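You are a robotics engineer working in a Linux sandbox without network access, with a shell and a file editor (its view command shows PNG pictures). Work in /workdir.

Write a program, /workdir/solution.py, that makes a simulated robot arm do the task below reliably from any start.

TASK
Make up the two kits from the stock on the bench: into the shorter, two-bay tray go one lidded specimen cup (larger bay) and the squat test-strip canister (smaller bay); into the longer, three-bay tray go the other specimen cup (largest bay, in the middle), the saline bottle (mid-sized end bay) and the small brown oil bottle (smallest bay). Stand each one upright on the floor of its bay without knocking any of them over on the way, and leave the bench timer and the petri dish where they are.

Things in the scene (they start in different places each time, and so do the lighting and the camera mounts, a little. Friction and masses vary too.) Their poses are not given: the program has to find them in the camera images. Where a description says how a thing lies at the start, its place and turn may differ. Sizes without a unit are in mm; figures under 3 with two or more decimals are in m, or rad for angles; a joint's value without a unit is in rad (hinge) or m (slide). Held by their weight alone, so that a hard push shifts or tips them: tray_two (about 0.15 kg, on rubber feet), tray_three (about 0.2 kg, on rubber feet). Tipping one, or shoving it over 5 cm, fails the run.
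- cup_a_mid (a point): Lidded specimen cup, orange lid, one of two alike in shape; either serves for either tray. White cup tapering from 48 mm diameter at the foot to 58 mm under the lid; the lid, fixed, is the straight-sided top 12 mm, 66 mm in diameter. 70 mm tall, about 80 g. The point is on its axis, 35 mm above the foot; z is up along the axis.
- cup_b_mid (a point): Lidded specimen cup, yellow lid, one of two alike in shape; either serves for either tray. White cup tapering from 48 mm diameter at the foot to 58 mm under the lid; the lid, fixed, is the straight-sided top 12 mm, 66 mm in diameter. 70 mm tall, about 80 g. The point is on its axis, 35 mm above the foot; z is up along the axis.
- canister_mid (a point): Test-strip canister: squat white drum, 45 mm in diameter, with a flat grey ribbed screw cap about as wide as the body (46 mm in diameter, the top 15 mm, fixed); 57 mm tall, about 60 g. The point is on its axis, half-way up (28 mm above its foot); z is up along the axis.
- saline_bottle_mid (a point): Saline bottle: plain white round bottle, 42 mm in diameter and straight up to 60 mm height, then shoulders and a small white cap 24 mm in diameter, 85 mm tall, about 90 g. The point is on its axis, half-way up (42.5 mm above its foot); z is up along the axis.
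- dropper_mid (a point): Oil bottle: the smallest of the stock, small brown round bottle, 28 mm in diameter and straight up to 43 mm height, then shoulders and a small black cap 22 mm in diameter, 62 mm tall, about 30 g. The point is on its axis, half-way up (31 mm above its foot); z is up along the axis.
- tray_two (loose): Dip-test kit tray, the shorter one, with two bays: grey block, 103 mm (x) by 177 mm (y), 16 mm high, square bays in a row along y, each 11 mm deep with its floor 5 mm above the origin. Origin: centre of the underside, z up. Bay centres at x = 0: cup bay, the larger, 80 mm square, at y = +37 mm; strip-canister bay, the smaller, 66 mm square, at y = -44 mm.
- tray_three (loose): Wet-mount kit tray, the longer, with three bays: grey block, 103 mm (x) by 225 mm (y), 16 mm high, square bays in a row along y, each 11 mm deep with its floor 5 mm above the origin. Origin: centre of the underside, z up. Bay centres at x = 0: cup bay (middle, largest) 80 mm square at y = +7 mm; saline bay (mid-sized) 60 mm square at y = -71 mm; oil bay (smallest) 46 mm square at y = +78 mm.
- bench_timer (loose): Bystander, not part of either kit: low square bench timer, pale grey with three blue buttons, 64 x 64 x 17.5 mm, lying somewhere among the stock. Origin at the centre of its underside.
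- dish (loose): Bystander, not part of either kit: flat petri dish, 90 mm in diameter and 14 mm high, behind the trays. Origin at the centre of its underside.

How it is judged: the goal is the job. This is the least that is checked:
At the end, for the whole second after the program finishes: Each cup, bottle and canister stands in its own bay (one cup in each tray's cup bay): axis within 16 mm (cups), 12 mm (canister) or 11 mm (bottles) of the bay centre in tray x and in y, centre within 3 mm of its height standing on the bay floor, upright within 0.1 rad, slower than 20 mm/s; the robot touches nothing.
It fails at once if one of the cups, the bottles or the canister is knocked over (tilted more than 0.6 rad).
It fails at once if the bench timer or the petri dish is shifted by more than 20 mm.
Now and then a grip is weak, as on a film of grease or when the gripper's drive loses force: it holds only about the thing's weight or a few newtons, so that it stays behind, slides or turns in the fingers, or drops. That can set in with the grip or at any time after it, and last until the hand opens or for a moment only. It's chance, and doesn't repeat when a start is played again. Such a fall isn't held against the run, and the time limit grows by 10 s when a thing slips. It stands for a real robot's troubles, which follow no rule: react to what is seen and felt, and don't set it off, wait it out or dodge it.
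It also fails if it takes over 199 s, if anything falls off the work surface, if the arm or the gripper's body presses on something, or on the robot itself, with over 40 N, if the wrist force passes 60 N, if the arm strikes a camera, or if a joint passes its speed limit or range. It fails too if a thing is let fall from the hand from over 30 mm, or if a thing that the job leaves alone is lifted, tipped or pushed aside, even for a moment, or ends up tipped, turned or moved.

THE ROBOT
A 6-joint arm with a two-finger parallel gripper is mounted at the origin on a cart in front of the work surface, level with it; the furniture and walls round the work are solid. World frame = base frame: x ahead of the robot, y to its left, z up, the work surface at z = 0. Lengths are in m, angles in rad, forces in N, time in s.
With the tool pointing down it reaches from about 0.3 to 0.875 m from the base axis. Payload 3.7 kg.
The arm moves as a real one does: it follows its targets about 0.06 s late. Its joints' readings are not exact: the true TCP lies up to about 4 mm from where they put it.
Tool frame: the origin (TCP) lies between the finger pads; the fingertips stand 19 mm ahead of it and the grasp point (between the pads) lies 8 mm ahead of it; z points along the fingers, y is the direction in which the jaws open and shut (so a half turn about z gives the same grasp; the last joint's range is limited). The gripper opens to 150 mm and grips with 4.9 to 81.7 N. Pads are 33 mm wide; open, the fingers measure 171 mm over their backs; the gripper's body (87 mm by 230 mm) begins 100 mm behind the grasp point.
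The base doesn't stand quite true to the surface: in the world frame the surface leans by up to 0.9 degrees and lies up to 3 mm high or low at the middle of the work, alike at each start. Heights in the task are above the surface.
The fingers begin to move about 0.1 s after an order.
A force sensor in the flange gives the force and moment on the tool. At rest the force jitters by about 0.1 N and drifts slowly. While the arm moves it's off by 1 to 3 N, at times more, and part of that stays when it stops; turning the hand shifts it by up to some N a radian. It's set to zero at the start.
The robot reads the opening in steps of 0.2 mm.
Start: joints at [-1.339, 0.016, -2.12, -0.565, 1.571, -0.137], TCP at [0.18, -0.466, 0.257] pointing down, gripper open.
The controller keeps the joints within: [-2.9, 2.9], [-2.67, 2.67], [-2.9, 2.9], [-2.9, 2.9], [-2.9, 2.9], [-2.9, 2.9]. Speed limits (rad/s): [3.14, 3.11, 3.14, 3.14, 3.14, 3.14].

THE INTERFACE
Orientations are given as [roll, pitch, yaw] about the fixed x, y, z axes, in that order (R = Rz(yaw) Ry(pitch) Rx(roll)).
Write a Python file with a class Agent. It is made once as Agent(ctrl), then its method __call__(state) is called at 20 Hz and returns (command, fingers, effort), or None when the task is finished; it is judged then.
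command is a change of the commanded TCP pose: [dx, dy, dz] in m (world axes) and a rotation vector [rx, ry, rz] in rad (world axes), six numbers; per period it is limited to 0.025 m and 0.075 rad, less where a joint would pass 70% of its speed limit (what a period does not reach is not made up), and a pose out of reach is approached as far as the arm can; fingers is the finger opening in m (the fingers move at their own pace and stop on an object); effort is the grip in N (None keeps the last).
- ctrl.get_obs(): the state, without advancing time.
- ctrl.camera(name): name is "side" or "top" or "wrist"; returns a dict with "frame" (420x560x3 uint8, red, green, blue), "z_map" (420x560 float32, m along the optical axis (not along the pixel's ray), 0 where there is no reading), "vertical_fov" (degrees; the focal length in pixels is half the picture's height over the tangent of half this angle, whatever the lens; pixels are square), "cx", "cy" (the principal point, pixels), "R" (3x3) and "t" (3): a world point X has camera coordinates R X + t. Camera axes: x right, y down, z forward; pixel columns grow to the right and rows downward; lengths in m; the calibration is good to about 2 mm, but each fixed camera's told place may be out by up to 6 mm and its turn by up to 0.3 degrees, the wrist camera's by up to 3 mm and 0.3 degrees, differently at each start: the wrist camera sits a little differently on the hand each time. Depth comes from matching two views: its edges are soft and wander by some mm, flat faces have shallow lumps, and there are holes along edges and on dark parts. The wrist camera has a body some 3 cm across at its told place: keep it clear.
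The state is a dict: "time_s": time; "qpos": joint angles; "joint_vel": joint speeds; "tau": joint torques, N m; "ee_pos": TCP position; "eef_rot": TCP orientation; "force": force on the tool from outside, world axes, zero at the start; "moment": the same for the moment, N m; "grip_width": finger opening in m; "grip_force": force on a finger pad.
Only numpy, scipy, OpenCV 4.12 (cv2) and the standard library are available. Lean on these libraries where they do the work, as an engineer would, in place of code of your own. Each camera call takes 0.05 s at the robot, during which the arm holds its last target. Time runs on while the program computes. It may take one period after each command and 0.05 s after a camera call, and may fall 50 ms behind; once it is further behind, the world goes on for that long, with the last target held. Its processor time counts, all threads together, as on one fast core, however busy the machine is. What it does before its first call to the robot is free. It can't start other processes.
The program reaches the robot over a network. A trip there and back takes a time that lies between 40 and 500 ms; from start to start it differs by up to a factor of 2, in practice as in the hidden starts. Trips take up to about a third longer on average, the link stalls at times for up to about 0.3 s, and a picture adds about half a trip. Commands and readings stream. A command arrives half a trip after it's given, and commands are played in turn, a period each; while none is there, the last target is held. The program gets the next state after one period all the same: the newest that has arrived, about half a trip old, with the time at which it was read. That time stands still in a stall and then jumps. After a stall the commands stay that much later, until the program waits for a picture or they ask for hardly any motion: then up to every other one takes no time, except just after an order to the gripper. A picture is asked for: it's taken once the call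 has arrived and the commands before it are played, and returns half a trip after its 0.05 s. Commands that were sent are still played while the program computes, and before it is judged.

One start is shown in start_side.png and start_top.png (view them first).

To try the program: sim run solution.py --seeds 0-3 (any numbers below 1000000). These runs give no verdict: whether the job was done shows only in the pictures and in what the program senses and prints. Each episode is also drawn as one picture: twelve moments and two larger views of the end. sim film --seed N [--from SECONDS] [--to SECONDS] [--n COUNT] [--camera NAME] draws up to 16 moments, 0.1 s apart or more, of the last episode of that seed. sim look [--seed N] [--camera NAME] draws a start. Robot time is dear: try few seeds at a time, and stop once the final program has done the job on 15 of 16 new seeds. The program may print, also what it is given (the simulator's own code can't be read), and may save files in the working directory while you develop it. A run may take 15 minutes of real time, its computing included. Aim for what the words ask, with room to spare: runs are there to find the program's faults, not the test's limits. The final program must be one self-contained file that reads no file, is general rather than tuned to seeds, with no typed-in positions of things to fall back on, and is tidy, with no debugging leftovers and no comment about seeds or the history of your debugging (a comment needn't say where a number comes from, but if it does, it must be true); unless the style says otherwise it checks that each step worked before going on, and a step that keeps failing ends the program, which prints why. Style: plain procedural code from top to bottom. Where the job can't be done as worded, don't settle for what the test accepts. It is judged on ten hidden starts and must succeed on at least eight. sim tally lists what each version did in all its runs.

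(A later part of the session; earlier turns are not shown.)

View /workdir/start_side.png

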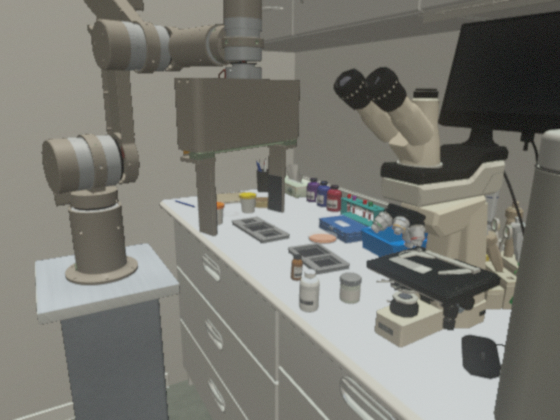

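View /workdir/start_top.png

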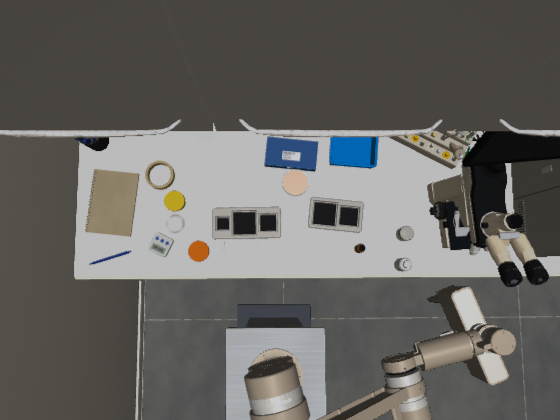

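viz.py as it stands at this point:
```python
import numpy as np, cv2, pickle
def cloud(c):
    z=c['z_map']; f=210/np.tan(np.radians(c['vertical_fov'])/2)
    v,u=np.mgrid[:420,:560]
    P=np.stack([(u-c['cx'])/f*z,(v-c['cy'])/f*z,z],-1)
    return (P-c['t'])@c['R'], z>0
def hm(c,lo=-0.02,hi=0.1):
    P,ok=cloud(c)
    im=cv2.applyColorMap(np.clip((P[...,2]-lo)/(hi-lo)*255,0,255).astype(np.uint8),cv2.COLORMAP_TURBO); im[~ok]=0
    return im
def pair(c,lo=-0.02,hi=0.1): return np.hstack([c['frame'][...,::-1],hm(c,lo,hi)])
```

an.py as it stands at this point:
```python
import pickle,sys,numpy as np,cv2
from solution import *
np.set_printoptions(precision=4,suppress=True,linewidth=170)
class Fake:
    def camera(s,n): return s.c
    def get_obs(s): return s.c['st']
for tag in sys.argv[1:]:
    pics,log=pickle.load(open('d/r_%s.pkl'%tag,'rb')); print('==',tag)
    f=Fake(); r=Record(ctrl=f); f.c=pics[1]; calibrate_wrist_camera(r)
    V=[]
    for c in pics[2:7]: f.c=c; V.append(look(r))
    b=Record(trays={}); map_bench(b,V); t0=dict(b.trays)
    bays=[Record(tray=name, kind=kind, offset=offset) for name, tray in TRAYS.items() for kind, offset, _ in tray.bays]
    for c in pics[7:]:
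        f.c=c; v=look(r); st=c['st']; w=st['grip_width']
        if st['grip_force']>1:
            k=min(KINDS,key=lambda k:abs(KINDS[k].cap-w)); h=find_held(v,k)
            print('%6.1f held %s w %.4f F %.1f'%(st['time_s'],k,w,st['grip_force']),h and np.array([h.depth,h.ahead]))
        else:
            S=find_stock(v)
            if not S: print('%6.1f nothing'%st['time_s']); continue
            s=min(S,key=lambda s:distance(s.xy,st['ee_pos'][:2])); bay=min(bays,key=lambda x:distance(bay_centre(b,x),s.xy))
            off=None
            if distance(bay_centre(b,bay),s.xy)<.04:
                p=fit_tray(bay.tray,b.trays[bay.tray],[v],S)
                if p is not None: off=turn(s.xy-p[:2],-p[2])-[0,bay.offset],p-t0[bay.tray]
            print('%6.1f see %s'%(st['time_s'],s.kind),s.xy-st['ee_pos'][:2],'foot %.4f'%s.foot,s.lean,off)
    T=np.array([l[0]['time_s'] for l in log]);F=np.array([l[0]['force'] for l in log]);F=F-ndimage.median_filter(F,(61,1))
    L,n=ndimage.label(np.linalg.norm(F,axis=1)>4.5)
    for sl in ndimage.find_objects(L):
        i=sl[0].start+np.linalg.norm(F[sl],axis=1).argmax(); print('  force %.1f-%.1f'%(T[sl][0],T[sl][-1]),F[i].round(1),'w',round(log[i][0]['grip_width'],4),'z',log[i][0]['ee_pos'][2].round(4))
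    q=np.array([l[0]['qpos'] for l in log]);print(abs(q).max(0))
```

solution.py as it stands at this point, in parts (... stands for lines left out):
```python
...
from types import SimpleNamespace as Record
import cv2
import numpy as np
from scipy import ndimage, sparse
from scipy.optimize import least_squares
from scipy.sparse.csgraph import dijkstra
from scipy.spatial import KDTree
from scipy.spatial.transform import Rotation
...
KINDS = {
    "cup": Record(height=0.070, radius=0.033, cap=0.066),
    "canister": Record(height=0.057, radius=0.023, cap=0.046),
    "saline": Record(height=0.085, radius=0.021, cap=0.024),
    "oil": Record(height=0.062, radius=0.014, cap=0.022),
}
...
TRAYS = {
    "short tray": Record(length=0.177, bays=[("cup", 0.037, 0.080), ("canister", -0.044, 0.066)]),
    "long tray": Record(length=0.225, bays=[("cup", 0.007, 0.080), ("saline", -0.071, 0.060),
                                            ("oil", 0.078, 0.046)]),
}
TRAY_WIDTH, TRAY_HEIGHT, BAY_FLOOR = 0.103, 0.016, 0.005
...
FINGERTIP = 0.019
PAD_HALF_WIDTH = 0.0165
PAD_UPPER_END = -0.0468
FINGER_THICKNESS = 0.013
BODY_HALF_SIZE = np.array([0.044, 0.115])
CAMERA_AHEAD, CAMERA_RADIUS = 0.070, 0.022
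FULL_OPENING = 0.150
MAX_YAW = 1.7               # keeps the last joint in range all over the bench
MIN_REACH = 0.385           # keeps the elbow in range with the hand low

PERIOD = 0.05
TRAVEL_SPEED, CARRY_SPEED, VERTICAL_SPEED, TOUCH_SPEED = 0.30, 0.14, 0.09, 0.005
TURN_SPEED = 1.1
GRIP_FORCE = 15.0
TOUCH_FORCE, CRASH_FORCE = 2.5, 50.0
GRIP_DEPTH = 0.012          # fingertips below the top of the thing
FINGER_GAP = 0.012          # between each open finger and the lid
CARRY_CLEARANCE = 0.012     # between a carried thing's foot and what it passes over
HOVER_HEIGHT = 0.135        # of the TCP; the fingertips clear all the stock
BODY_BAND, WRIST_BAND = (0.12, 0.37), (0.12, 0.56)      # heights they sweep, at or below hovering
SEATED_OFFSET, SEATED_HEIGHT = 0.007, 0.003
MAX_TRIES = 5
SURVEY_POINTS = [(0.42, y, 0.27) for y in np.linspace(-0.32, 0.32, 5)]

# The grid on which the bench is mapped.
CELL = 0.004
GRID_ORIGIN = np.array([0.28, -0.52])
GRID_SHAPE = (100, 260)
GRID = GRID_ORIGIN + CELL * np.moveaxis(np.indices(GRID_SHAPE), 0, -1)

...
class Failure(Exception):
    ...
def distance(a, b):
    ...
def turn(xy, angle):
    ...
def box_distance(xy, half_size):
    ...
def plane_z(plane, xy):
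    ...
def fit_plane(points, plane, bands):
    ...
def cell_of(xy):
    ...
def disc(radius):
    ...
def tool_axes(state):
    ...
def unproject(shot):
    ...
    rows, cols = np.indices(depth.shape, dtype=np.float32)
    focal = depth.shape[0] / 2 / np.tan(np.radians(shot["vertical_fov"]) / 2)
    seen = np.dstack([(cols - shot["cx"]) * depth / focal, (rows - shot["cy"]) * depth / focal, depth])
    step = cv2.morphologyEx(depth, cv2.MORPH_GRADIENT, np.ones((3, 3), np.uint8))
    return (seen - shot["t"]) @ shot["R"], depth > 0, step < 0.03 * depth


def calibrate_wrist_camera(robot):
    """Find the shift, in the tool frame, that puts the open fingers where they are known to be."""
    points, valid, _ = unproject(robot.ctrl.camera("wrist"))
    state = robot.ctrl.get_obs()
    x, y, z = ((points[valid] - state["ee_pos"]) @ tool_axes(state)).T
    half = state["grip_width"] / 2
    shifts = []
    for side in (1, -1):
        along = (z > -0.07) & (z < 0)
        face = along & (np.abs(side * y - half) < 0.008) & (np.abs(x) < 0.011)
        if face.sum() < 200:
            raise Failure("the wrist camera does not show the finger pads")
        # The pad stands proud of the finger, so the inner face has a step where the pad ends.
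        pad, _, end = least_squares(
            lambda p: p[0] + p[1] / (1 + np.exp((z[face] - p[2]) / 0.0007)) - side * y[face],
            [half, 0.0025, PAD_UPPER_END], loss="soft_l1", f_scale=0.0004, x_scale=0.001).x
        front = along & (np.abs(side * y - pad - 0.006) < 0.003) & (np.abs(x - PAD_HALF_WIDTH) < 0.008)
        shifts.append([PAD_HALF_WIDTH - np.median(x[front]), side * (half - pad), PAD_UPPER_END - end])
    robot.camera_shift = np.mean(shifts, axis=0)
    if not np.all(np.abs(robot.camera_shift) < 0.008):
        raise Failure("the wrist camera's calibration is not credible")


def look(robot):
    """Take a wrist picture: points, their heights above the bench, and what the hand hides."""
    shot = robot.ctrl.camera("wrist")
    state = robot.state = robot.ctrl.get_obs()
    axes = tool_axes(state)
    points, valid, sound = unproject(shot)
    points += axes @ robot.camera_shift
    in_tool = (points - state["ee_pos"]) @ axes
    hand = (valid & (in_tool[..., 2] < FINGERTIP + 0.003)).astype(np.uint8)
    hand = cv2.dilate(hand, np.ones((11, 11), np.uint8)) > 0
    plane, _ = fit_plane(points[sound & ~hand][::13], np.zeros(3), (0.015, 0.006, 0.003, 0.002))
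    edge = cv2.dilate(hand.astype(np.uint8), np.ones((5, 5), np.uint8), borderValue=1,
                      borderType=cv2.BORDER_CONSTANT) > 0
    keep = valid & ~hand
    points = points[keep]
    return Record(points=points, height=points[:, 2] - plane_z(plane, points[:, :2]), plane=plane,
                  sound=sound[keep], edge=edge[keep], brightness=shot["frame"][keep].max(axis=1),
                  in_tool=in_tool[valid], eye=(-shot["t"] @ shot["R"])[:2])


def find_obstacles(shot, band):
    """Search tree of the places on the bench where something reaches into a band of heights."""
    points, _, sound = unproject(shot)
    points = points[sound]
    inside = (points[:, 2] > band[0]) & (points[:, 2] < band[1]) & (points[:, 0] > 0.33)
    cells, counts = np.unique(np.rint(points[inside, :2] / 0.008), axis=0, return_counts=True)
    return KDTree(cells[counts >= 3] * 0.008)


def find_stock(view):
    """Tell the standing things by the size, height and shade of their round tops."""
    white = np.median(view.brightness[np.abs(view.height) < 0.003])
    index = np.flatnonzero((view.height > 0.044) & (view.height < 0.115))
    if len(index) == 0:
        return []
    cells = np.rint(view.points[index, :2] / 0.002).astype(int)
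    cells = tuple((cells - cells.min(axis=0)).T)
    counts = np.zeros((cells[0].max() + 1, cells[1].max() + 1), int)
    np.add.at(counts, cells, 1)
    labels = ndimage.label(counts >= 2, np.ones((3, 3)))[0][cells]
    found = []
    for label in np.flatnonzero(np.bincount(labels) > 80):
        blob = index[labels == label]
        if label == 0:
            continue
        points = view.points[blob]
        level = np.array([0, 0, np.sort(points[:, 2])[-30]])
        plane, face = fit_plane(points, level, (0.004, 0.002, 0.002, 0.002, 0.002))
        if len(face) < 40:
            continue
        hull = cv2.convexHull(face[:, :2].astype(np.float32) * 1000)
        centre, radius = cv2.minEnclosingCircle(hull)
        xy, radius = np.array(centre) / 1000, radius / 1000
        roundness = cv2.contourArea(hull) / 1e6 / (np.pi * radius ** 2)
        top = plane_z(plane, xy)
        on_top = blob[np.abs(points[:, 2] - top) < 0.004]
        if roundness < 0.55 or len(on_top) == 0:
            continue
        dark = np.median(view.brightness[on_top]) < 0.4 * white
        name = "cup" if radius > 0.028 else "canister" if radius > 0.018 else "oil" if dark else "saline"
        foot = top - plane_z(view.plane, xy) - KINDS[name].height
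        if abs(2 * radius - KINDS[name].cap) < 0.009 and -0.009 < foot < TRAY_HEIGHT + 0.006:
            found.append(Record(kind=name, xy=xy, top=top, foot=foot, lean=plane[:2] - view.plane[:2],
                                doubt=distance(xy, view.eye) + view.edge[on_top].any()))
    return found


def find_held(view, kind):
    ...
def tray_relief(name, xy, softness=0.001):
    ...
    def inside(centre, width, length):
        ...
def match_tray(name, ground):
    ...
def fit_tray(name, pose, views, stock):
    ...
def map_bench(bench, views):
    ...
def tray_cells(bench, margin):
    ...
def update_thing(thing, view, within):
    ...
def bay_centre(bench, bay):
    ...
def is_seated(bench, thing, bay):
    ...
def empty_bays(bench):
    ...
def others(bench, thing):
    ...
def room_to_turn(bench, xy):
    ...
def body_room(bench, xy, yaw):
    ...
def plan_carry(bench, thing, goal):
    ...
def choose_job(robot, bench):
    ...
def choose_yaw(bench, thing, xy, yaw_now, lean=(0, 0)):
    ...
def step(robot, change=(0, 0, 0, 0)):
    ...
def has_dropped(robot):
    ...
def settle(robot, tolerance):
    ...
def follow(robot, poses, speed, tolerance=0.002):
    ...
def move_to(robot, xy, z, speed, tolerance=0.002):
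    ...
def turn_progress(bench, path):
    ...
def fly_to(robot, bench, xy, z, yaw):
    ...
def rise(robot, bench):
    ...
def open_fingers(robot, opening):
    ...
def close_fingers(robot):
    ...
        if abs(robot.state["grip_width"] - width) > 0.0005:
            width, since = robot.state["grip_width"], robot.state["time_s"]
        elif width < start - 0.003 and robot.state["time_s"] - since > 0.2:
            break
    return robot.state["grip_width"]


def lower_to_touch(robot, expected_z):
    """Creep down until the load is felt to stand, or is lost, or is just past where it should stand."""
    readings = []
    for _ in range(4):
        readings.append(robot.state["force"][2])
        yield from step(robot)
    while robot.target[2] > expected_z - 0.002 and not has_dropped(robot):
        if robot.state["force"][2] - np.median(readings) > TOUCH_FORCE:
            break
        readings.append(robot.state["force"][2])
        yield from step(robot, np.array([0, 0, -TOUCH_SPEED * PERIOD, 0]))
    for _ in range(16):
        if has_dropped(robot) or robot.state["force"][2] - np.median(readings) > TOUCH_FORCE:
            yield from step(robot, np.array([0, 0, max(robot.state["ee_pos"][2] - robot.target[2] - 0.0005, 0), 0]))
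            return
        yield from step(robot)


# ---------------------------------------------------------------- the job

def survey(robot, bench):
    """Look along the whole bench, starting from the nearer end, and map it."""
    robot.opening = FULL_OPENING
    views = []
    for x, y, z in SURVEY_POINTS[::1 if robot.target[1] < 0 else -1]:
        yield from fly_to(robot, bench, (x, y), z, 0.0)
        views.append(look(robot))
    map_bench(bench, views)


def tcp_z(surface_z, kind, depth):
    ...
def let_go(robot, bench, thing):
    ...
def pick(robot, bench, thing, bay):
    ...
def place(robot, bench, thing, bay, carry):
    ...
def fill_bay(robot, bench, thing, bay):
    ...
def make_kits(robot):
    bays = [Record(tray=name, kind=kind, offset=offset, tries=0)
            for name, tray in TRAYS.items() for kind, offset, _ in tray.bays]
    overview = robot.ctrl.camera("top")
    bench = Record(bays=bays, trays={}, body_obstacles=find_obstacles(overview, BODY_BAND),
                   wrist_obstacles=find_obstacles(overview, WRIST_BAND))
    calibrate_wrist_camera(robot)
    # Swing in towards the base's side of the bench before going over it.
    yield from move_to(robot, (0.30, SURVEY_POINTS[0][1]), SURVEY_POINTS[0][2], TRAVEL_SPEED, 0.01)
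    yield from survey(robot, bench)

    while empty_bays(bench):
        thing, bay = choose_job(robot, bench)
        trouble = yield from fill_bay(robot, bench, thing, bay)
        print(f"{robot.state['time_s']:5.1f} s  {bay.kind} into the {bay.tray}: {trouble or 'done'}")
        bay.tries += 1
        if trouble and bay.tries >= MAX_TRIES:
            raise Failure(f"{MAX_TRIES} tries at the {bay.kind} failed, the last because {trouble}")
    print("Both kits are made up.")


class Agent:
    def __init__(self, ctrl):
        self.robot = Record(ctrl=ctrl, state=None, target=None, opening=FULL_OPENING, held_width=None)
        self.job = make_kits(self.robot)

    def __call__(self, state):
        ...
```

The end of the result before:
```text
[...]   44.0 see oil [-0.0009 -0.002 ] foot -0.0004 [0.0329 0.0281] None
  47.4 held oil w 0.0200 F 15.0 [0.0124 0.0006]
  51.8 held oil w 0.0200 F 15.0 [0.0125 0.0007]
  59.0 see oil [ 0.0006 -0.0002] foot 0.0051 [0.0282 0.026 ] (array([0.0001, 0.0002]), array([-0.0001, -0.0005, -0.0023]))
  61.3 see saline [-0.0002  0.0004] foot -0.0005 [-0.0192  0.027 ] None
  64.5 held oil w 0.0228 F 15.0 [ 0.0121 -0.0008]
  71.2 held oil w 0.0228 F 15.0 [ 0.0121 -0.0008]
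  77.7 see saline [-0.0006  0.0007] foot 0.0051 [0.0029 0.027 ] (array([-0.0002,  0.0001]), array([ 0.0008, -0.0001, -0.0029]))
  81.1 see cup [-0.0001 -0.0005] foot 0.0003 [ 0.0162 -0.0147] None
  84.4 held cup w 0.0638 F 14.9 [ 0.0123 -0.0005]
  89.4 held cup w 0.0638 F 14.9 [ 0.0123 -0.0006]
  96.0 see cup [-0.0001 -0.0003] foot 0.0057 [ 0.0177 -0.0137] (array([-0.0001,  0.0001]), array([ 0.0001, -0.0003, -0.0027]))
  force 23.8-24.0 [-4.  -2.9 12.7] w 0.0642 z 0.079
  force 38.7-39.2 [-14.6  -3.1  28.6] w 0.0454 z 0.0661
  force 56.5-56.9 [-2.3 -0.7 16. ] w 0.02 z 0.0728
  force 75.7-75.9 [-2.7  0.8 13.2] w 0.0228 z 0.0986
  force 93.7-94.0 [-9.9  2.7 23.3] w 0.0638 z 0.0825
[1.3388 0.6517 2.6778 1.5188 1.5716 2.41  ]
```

```bash
cd /workdir; python3 - <<'E'
s=open('solution.py').read()
def rep(a,b,n=1):
    global s
    assert s.count(a)==n,(a,s.count(a))
    s=s.replace(a,b)
def between(a,b,new):
    global s
    i=s.index(a); j=s.index(b,i); s=s[:i]+new+s[j:]
rep('def look(robot):','def look(robot, bench):')
rep('look(robot)','look(robot, bench)',5)
rep('''    plane, _ = fit_plane(points[sound & ~hand][::13], np.zeros(3), (0.015, 0.006, 0.003, 0.002))
''','''    # The bench is the lowest broad surface near the known plane, even where flat things cover most of it.
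    sample = points[sound & ~hand][::13]
    above = sample[:, 2] - plane_z(bench.plane, sample[:, :2])
    lowest = np.percentile(above[np.abs(above) < 0.015], 15)
    plane, _ = fit_plane(sample, bench.plane + [0, 0, lowest], (0.004, 0.003, 0.002, 0.002))
''')
between("def find_obstacles","def find_stock",'''def find_obstacles(points, band):
    """Search tree of the places where something reaches into a band of heights."""
    inside = (points[:, 2] > band[0]) & (points[:, 2] < band[1])
    cells, counts = np.unique(np.rint(points[inside, :2] / 0.008), axis=0, return_counts=True)
    return KDTree(cells[counts >= 3] * 0.008)


def take_overview(robot, bench):
    """From the top camera: the bench's rough plane and the tall things the hand must keep clear of."""
    points, _, sound = unproject(robot.ctrl.camera("top"))
    points = points[sound & (points[..., 0] > CLEAR_OF_PARKED_ARM)]
    bench.plane, _ = fit_plane(points, np.zeros(3), (0.02, 0.008, 0.004, 0.003))
    bench.body_obstacles = find_obstacles(points, BODY_BAND)
    bench.wrist_obstacles = find_obstacles(points, WRIST_BAND)


''')
rep("MIN_REACH = 0.385           # keeps the elbow in range with the hand low\n","MIN_REACH = 0.385           # keeps the elbow in range with the hand low\nCLEAR_OF_PARKED_ARM = 0.33  # x beyond which the arm does not reach at the start\n")
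between('    overview = robot.ctrl','    calibrate_wrist_camera(robot)\n    #','    bench = Record(bays=bays, trays={})\n    take_overview(robot, bench)\n')
rep("TRAVEL_SPEED, CARRY_SPEED, VERTICAL_SPEED, TOUCH_SPEED = 0.30, 0.14, 0.09, 0.005","TRAVEL_SPEED, CARRY_SPEED, VERTICAL_SPEED = 0.30, 0.14, 0.09\nCREEP_SPEED, TOUCH_SPEED = 0.006, 0.0015")
between("def lower_to_touch","# ---------------------------------------------------------------- the job",'''def lower_to_touch(robot, expected_z):
    """Creep down until the load is felt to stand, or is lost, or is well past where it should stand."""
    readings = [robot.state["force"][2]]
    while robot.target[2] > expected_z - 0.003 and not has_dropped(robot):
        if robot.state["force"][2] - np.median(readings[-40:]) > TOUCH_FORCE:
            break
        readings.append(robot.state["force"][2])
        speed = CREEP_SPEED if robot.target[2] > expected_z + 0.001 else TOUCH_SPEED
        yield from step(robot, np.array([0, 0, -speed * PERIOD, 0]))
    # The readings lag the commands, so take back what was commanded beyond the point of contact.
    overshoot = max(robot.state["ee_pos"][2] - robot.target[2] - 0.0003, 0)
    yield from step(robot, np.array([0, 0, overshoot, 0]))


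''')
between("    while empty_bays(bench):",'    print("Both kits','''    while empty_bays(bench):
        thing, bay = choose_job(robot, bench)
        trouble = yield from fill_bay(robot, bench, thing, bay)
        print(f"{robot.state['time_s']:5.1f} s  {bay.kind} into the {bay.tray}: {trouble or 'done'}")
        bay.tries += 1
        if trouble and bay.tries >= MAX_TRIES:
            raise Failure(f"{MAX_TRIES} tries at the {bay.kind} failed, the last because {trouble}")
        if not empty_bays(bench) and robot.state["time_s"] < LAST_CHECK_TIME:
            yield from survey(robot, bench)
''')
rep("MAX_TRIES = 5\n","MAX_TRIES = 5\nLAST_CHECK_TIME = 175.0     # s; after this there is no time to look the finished kits over again\n")
open('solution.py','w').write(s)
a=open('an.py').read()
a=a.replace("f.c=pics[1];","b=Record(trays={}); f.c=pics[0]; take_overview(r,b); f.c=pics[1];").replace("b=Record(trays={}); map_bench","map_bench").replace("look(r)","look(r,b)")
open('an.py','w').write(a)
E
python3 an.py 18560 52475 | grep see | cut -c1-70; cat solution.py tail.py > dev.py; time sim run dev.py --seeds 6-11
```

```text
  15.7 see cup [0.     0.0005] foot 0.0005 [-0.0094 -0.0204] None
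  29.4 see cup [0.0003 0.0003] foot 0.0058 [-0.0057 -0.0163] (array([-
  32.3 see canister [ 0.0001 -0.0006] foot -0.0006 [-0.0034  0.0008] N
  46.9 see canister [0.0007 0.0002] foot 0.0048 [-0.0096  0.0053] (arr
  48.6 see saline [-0.0002  0.0012] foot -0.0003 [-0.0388  0.011 ] Non
  64.0 see saline [0.0005 0.0008] foot 0.0051 [-0.0205 -0.0075] (array
  67.0 see oil [0.0009 0.0004] foot -0.0003 [0.0236 0.014 ] None
  83.3 see oil [-0.0001  0.0008] foot 0.0052 [0.0138 0.0059] (array([-
  85.7 see cup [ 0.0001 -0.0006] foot 0.0004 [0.0077 0.0089] None
 102.9 see cup [0.0003 0.0004] foot 0.0057 [0.0108 0.008 ] (array([ 0.
  13.4 see cup [0.0002 0.001 ] foot 0.0002 [-0.018   0.0025] None
  25.9 see cup [0.0001 0.0009] foot 0.0056 [-0.0171  0.0029] (array([-
  27.3 see canister [-0.0003 -0.0018] foot -0.0006 [-0.0119 -0.0018] N
  41.2 see canister [0.0001 0.0012] foot 0.0047 [-0.0091  0.0045] (arr
  44.0 see oil [-0.0009 -0.002 ] foot -0.0004 [0.0329 0.0281] None
  59.0 see oil [ 0.0006 -0.0002] foot 0.0051 [0.0282 0.026 ] (array([0
  61.3 see saline [-0.0002  0.0004] foot -0.0003 [-0.0198  0.029 ] Non
  77.7 see saline [-0.0006  0.0007] foot 0.0051 [0.0029 0.027 ] (array
  81.1 see cup [-0.0001 -0.0005] foot 0.0003 [ 0.0163 -0.0146] None
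  96.0 see cup [-0.0001 -0.0003] foot 0.0057 [ 0.0178 -0.0136] (array(
seed 6: ran (106.02 s, 3.23 s of it while the program computed)
  peaks (forces smoothed over 0.04 s; joint_speed as a share of its limit): {'wrist_N': 10.51, 'joint_speed': 0.5}
  printed:
     26.9 s  cup into the short tray: done
     42.0 s  saline into the long tray: done
     59.8 s  oil into the long tray: done
     78.0 s  canister into the short tray: done
     94.7 s  cup into the long tray: done
    Both kits are made up.
    tag 88287
seed 7: ran (118.69 s, 3.38 s of it while the program computed)
  peaks (forces smoothed over 0.04 s; joint_speed as a share of its limit): {'wrist_N': 8.91, 'joint_speed': 0.44}
  printed:
     29.0 s  cup into the long tray: done
     47.8 s  canister into the short tray: done
     63.2 s  cup into the short tray: done
     81.3 s  saline into the long tray: done
    105.5 s  oil into the long tray: done
    Both kits are made up.
    tag 14488
seed 8: ran (122.72 s, 3.44 s of it while the program computed)
  peaks (forces smoothed over 0.04 s; joint_speed as a share of its limit): {'wrist_N': 11.58, 'joint_speed': 0.42}
  printed:
     32.0 s  oil into the long tray: done
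     49.0 s  cup into the long tray: done
     69.4 s  saline into the long tray: done
     89.7 s  canister into the short tray: done
    110.7 s  cup into the short tray: done
    Both kits are made up.
    tag 87767
seed 9: ran (112.44 s, 4.95 s of it while the program computed)
  peaks (forces smoothed over 0.04 s; joint_speed as a share of its limit): {'wrist_N': 10.31, 'joint_speed': 0.41}
  printed:
     27.2 s  saline into the long tray: done
     45.5 s  oil into the long tray: done
     63.8 s  canister into the short tray: done
     79.6 s  cup into the short tray: done
    109.4 s  cup into the long tray: it was not seen after the release
    Stopped: no cup is seen standing on the bench for the long tray.
    tag 43989
seed 10: ran (124.56 s, 3.84 s of it while the program computed)
  peaks (forces smoothed over 0.04 s; joint_speed as a share of its limit): {'wrist_N': 10.3, 'joint_speed': 0.36}
  printed:
     21.6 s  cup into the short tray: it stayed behind
     37.6 s  cup into the short tray: done
     56.0 s  oil into the long tray: done
     73.8 s  canister into the short tray: done
     91.2 s  saline into the long tray: done
    111.4 s  cup into the long tray: done
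    Both kits are made up.
    tag 03908
seed 11: ran (111.82 s, 3.44 s of it while the program computed)
  peaks (forces smoothed over 0.04 s; joint_speed as a share of its limit): {'wrist_N': 14.69, 'joint_speed': 0.51}
  printed:
     27.9 s  cup into the short tray: done
     43.1 s  saline into the long tray: done
     60.8 s  oil into the long tray: done
     80.6 s  canister into the short tray: done
     99.7 s  cup into the long tray: done
    Both kits are made up.
    tag 34177
seed 6 drawn, picture: /workdir/pics/film_16_6.png
seed 7 drawn, picture: /workdir/pics/film_16_7.png
seed 8 drawn, picture: /workdir/pics/film_16_8.png
seed 9 drawn, picture: /workdir/pics/film_16_9.png
seed 10 drawn, picture: /workdir/pics/film_16_10.png
seed 11 drawn, picture: /workdir/pics/film_16_11.png
6 run

real	6m20.380s
user	0m0.026s
sys	0m0.029s
```

View /workdir/pics/film_16_9.png

```bash
cd /workdir; python3 an.py 43989 03908 | cut -c1-150; cat > sh.py <<'E'
import sys
from viz import *
pics,log=pickle.load(open('d/r_%s.pkl'%sys.argv[1],'rb')); a,b=map(float,sys.argv[2:4])
w=[pair(p) for p in pics if a<=p['st']['time_s']<=b][:6]
if len(w)%2: w.append(w[0]*0)
cv2.imwrite('a.png',cv2.resize(np.vstack([np.hstack(w[i:i+2]) for i in range(0,len(w),2)]),None,fx=.8,fy=.8))
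if len(sys.argv)>4:
  a,b=map(float,sys.argv[4:6])
  for l in log:
    s=l[0]
    if a<=s['time_s']<=b: print('%.2f'%s['time_s'],s['ee_pos'].round(4),l[1].round(4),s['force'].round(1),'w %.4f F %.1f'%(s['grip_width'],s['grip_force']))
E
python3 sh.py 43989 86 102
```

View /workdir/a.png

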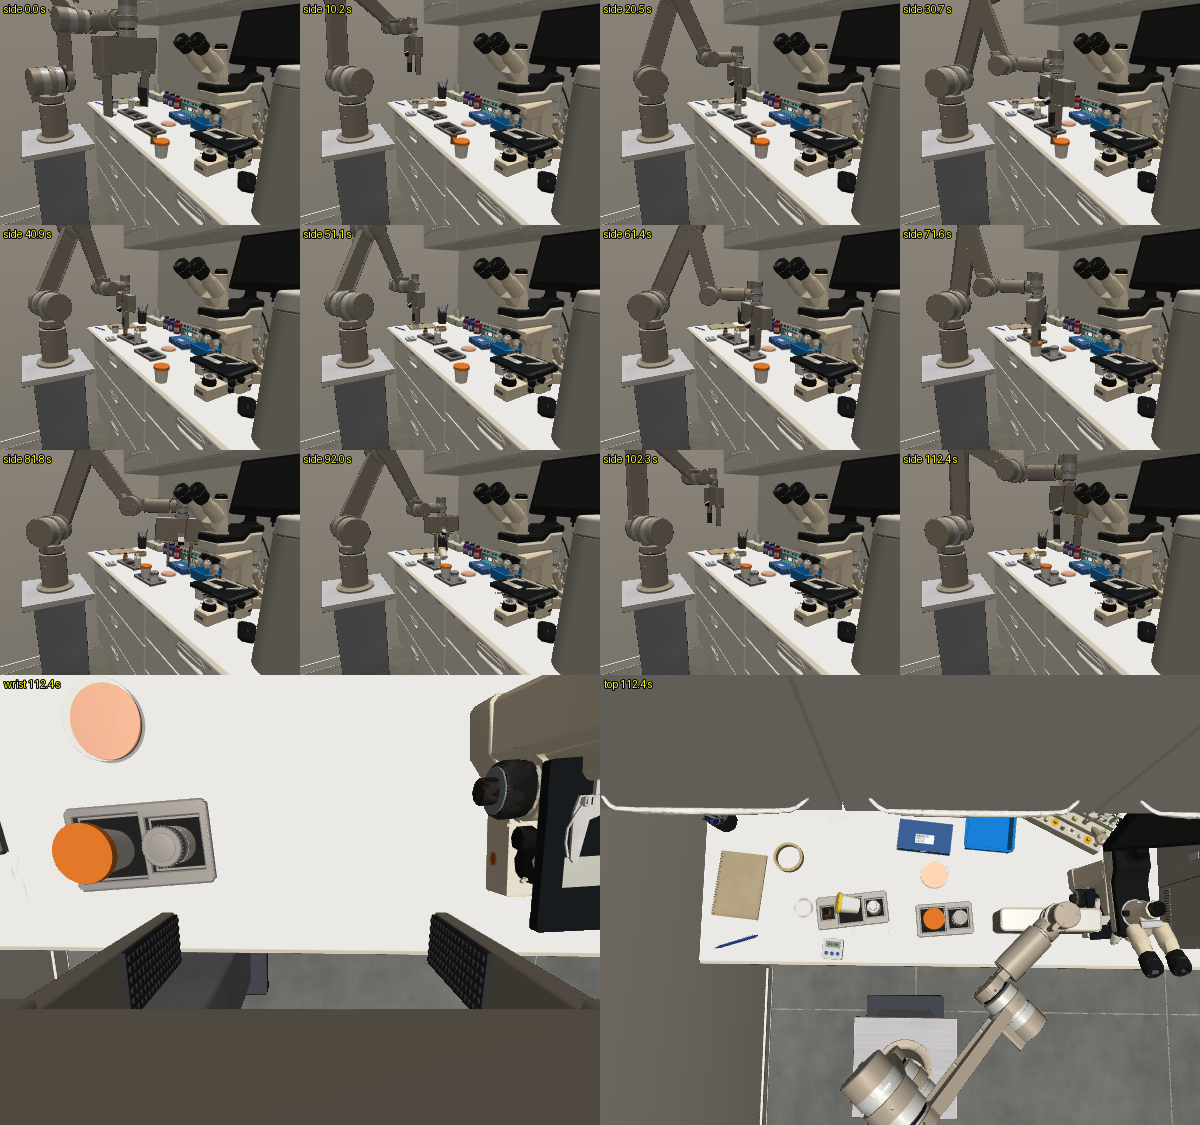

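```text
== 43989
  13.8 see saline [-0.0003  0.0008] foot -0.0004 [-0.0028 -0.0104] None
  17.0 held oil w 0.0228 F 15.0 [0.0123 0.0004]
  20.7 held oil w 0.0228 F 15.0 [0.0123 0.0004]
  27.2 see saline [-0.      0.0007] foot 0.0050 [-0.0085 -0.0101] (array([-0.0005,  0.0007]), array([-0.0009, -0.0005, -0.003 ]))
  29.8 see oil [-0.0005 -0.0003] foot -0.0004 [-0.0636  0.0261] None
  33.3 held oil w 0.0202 F 15.0 [ 0.0124 -0.0001]
  39.1 held oil w 0.0202 F 15.0 [ 0.0123 -0.0006]
  45.5 see oil [-0.     -0.0004] foot 0.0050 [-0.0444  0.0153] (array([ 0.0005, -0.0006]), array([-0.0014, -0.0005, -0.0019]))
  47.2 see canister [0.0004 0.0008] foot -0.0007 [-0.0018  0.0013] None
  50.6 held canister w 0.0454 F 15.0 [0.0125 0.0003]
  56.9 held canister w 0.0454 F 15.0 [0.0125 0.0001]
  63.8 see canister [-0.0003  0.0007] foot 0.0047 [-0.0091 -0.0027] (array([-0.0007,  0.0004]), array([-0.0007, -0.0002, -0.0024]))
  65.8 see cup [-0.0005 -0.0015] foot 0.0002 [-0.006  -0.0122] None
  69.2 held cup w 0.0640 F 14.9 [ 0.0124 -0.0002]
  74.0 held cup w 0.0640 F 14.9 [ 0.0122 -0.0001]
  79.6 see cup [0.0001 0.0002] foot 0.0056 [-0.0118 -0.0095] (array([ 0.0001, -0.0002]), array([-0.0008, -0.0005, -0.0033]))
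  83.0 see cup [-0.0002  0.0014] foot 0.0003 [0.0002 0.0141] None
  86.3 held cup w 0.0642 F 15.0 [ 0.0124 -0.0003]
  93.7 held cup w 0.0640 F 15.0 [ 0.0172 -0.0176]
 100.4 see oil [-0.0103  0.0529] foot 0.0051 [-0.0472  0.0178] (array([-0.0003, -0.0002]), array([-0.0014,  0.0001, -0.0018]))
 102.9 see oil [ 0.0547 -0.0709] foot 0.0047 [-0.044   0.0536] (array([-0.0004,  0.0002]), array([-0.0009, -0.0003, -0.0009]))
 104.5 see saline [ 0.0698 -0.057 ] foot 0.0049 [ 0.0254 -0.0109] (array([-0.0041,  0.0022]), array([-0.0002,  0.0001, -0.0019]))
 106.0 see cup [ 0.0348 -0.0824] foot 0.0055 [-0.0047 -0.0145] (array([-0.0012,  0.0016]), array([-0.0003, -0.0003, -0.0012]))
 107.7 see canister [ 0.0421 -0.0056] foot 0.0048 [-0.0077  0.012 ] (array([-0.0013, -0.0013]), array([ 0.0004,  0.0002, -0.0007]))
 109.4 see canister [0.0433 0.1547] foot 0.0047 [-0.0115  0.0016] (array([-0.0001, -0.0019]), array([ 0.0006,  0.0008, -0.0014]))
  force 25.3-25.5 [-1.1 -0.   6.5] w 0.0228 z 0.0949
  force 43.5-43.6 [-0.5 -0.5  5.7] w 0.0202 z 0.07
  force 61.4-61.8 [-3.4  2.8 10.1] w 0.0454 z 0.0705
  force 77.6-77.8 [-2.  -0.1  6. ] w 0.064 z 0.0833
  force 98.3-98.6 [-1.7  2.6  4.8] w 0.064 z 0.0746
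[1.3388 0.7043 2.6903 1.382  1.5719 2.2468]
== 03908
  15.2 see cup [ 0.0011 -0.0018] foot 0.0001 [-0.0072  0.0142] None
  19.0 see cup [ 0.0008 -0.0007] foot 0.0000 [-0.0078  0.0137] None
  21.6 see cup [ 0.0011 -0.0008] foot 0.0001 [-0.0071  0.0157] None
  22.8 see cup [-0.0007  0.0007] foot 0.0001 [-0.0072  0.0136] None
  26.8 held cup w 0.0638 F 14.9 [0.012  0.0003]
  30.9 held cup w 0.0638 F 14.9 [0.0119 0.0004]
  37.6 see cup [0.0003 0.0008] foot 0.0055 [-0.0069  0.0139] (array([-0.0003,  0.0006]), array([-0.0004, -0.0007,  0.0001]))
  39.4 see oil [-0.0001 -0.0004] foot -0.0004 [0.0065 0.0199] None
  43.4 held oil w 0.0200 F 15.0 [0.0125 0.0005]
  48.7 held oil w 0.0200 F 15.0 [0.0121 0.0008]
  56.0 see oil [-0.0001 -0.0004] foot 0.0049 [0.0155 0.0318] (array([-0.0011, -0.0006]), array([-0.0003, -0.0007,  0.001 ]))
  58.0 see canister [-0.0005 -0.0015] foot -0.0007 [-0.0081  0.0018] None
  62.1 held canister w 0.0454 F 15.0 [0.0123 0.0006]
  66.5 held canister w 0.0454 F 15.0 [0.0122 0.0006]
  73.8 see canister [0.0003 0.0005] foot 0.0046 [-0.011  -0.0084] (array([-0.0001, -0.0003]), array([-0.0003, -0.001 ,  0.0012]))
  76.8 see saline [-0.0009 -0.0018] foot -0.0005 [ 0.0069 -0.0205] None
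  80.5 held saline w 0.0232 F 15.0 [0.0124 0.0008]
  84.2 held saline w 0.0232 F 15.0 [0.0123 0.0005]
  91.2 see saline [0.     0.0006] foot 0.0049 [ 0.0225 -0.0233] (array([ 0.0002, -0.0002]), array([-0.0005, -0.0013,  0.0005]))
  94.7 see cup [-0.0008  0.0005] foot 0.0003 [-0.0071 -0.0204] None
  98.7 held cup w 0.0640 F 15.0 [ 0.0108 -0.0011]
 105.4 held cup w 0.0640 F 15.0 [ 0.0106 -0.0013]
 111.4 see cup [-0.0024 -0.0004] foot 0.0056 [-0.0068 -0.0198] (array([-0.0023,  0.001 ]), array([-0.0005, -0.0012,  0.0012]))
 114.2 see saline [0.0655 0.0922] foot 0.0048 [0.0236 0.0102] (array([-0.0003, -0.0024]), array([ 0.0005,  0.0004, -0.0025]))
 116.2 see cup [0.0548 0.0109] foot 0.0056 [-0.0044 -0.0167] (array([-0.0032, -0.0004]), array([ 0.0004, -0.0001,  0.0005]))
 118.1 see canister [0.0384 0.0479] foot 0.0047 [-0.002   0.0015] (array([-0.0013, -0.0011]), array([ 0.0003, -0.    ,  0.0013]))
 119.9 see cup [ 0.0467 -0.0314] foot 0.0056 [-0.0057  0.0153] (array([-0.0011, -0.0009]), array([-0.0002,  0.0001, -0.0002]))
 121.8 see cup [ 0.0468 -0.1899] foot 0.0055 [-0.0069  0.0132] (array([-0.0008,  0.0016]), array([-0.0007, -0.001 , -0.0019]))
  force 35.1-35.4 [-2.4 -1.5  8.5] w 0.0638 z 0.0805
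  force 53.3-53.8 [-1.   1.6  8.6] w 0.02 z 0.0746
  force 71.1-71.5 [-2.6  2.3 10.2] w 0.0454 z 0.0675
  force 88.7-89.1 [-1.8  1.2  7. ] w 0.0232 z 0.0997
  force 108.9-109.3 [-5.5  0.7 10.1] w 0.064 z 0.0863
[1.3388 0.5801 2.7012 1.4853 1.572  2.507 ]
```

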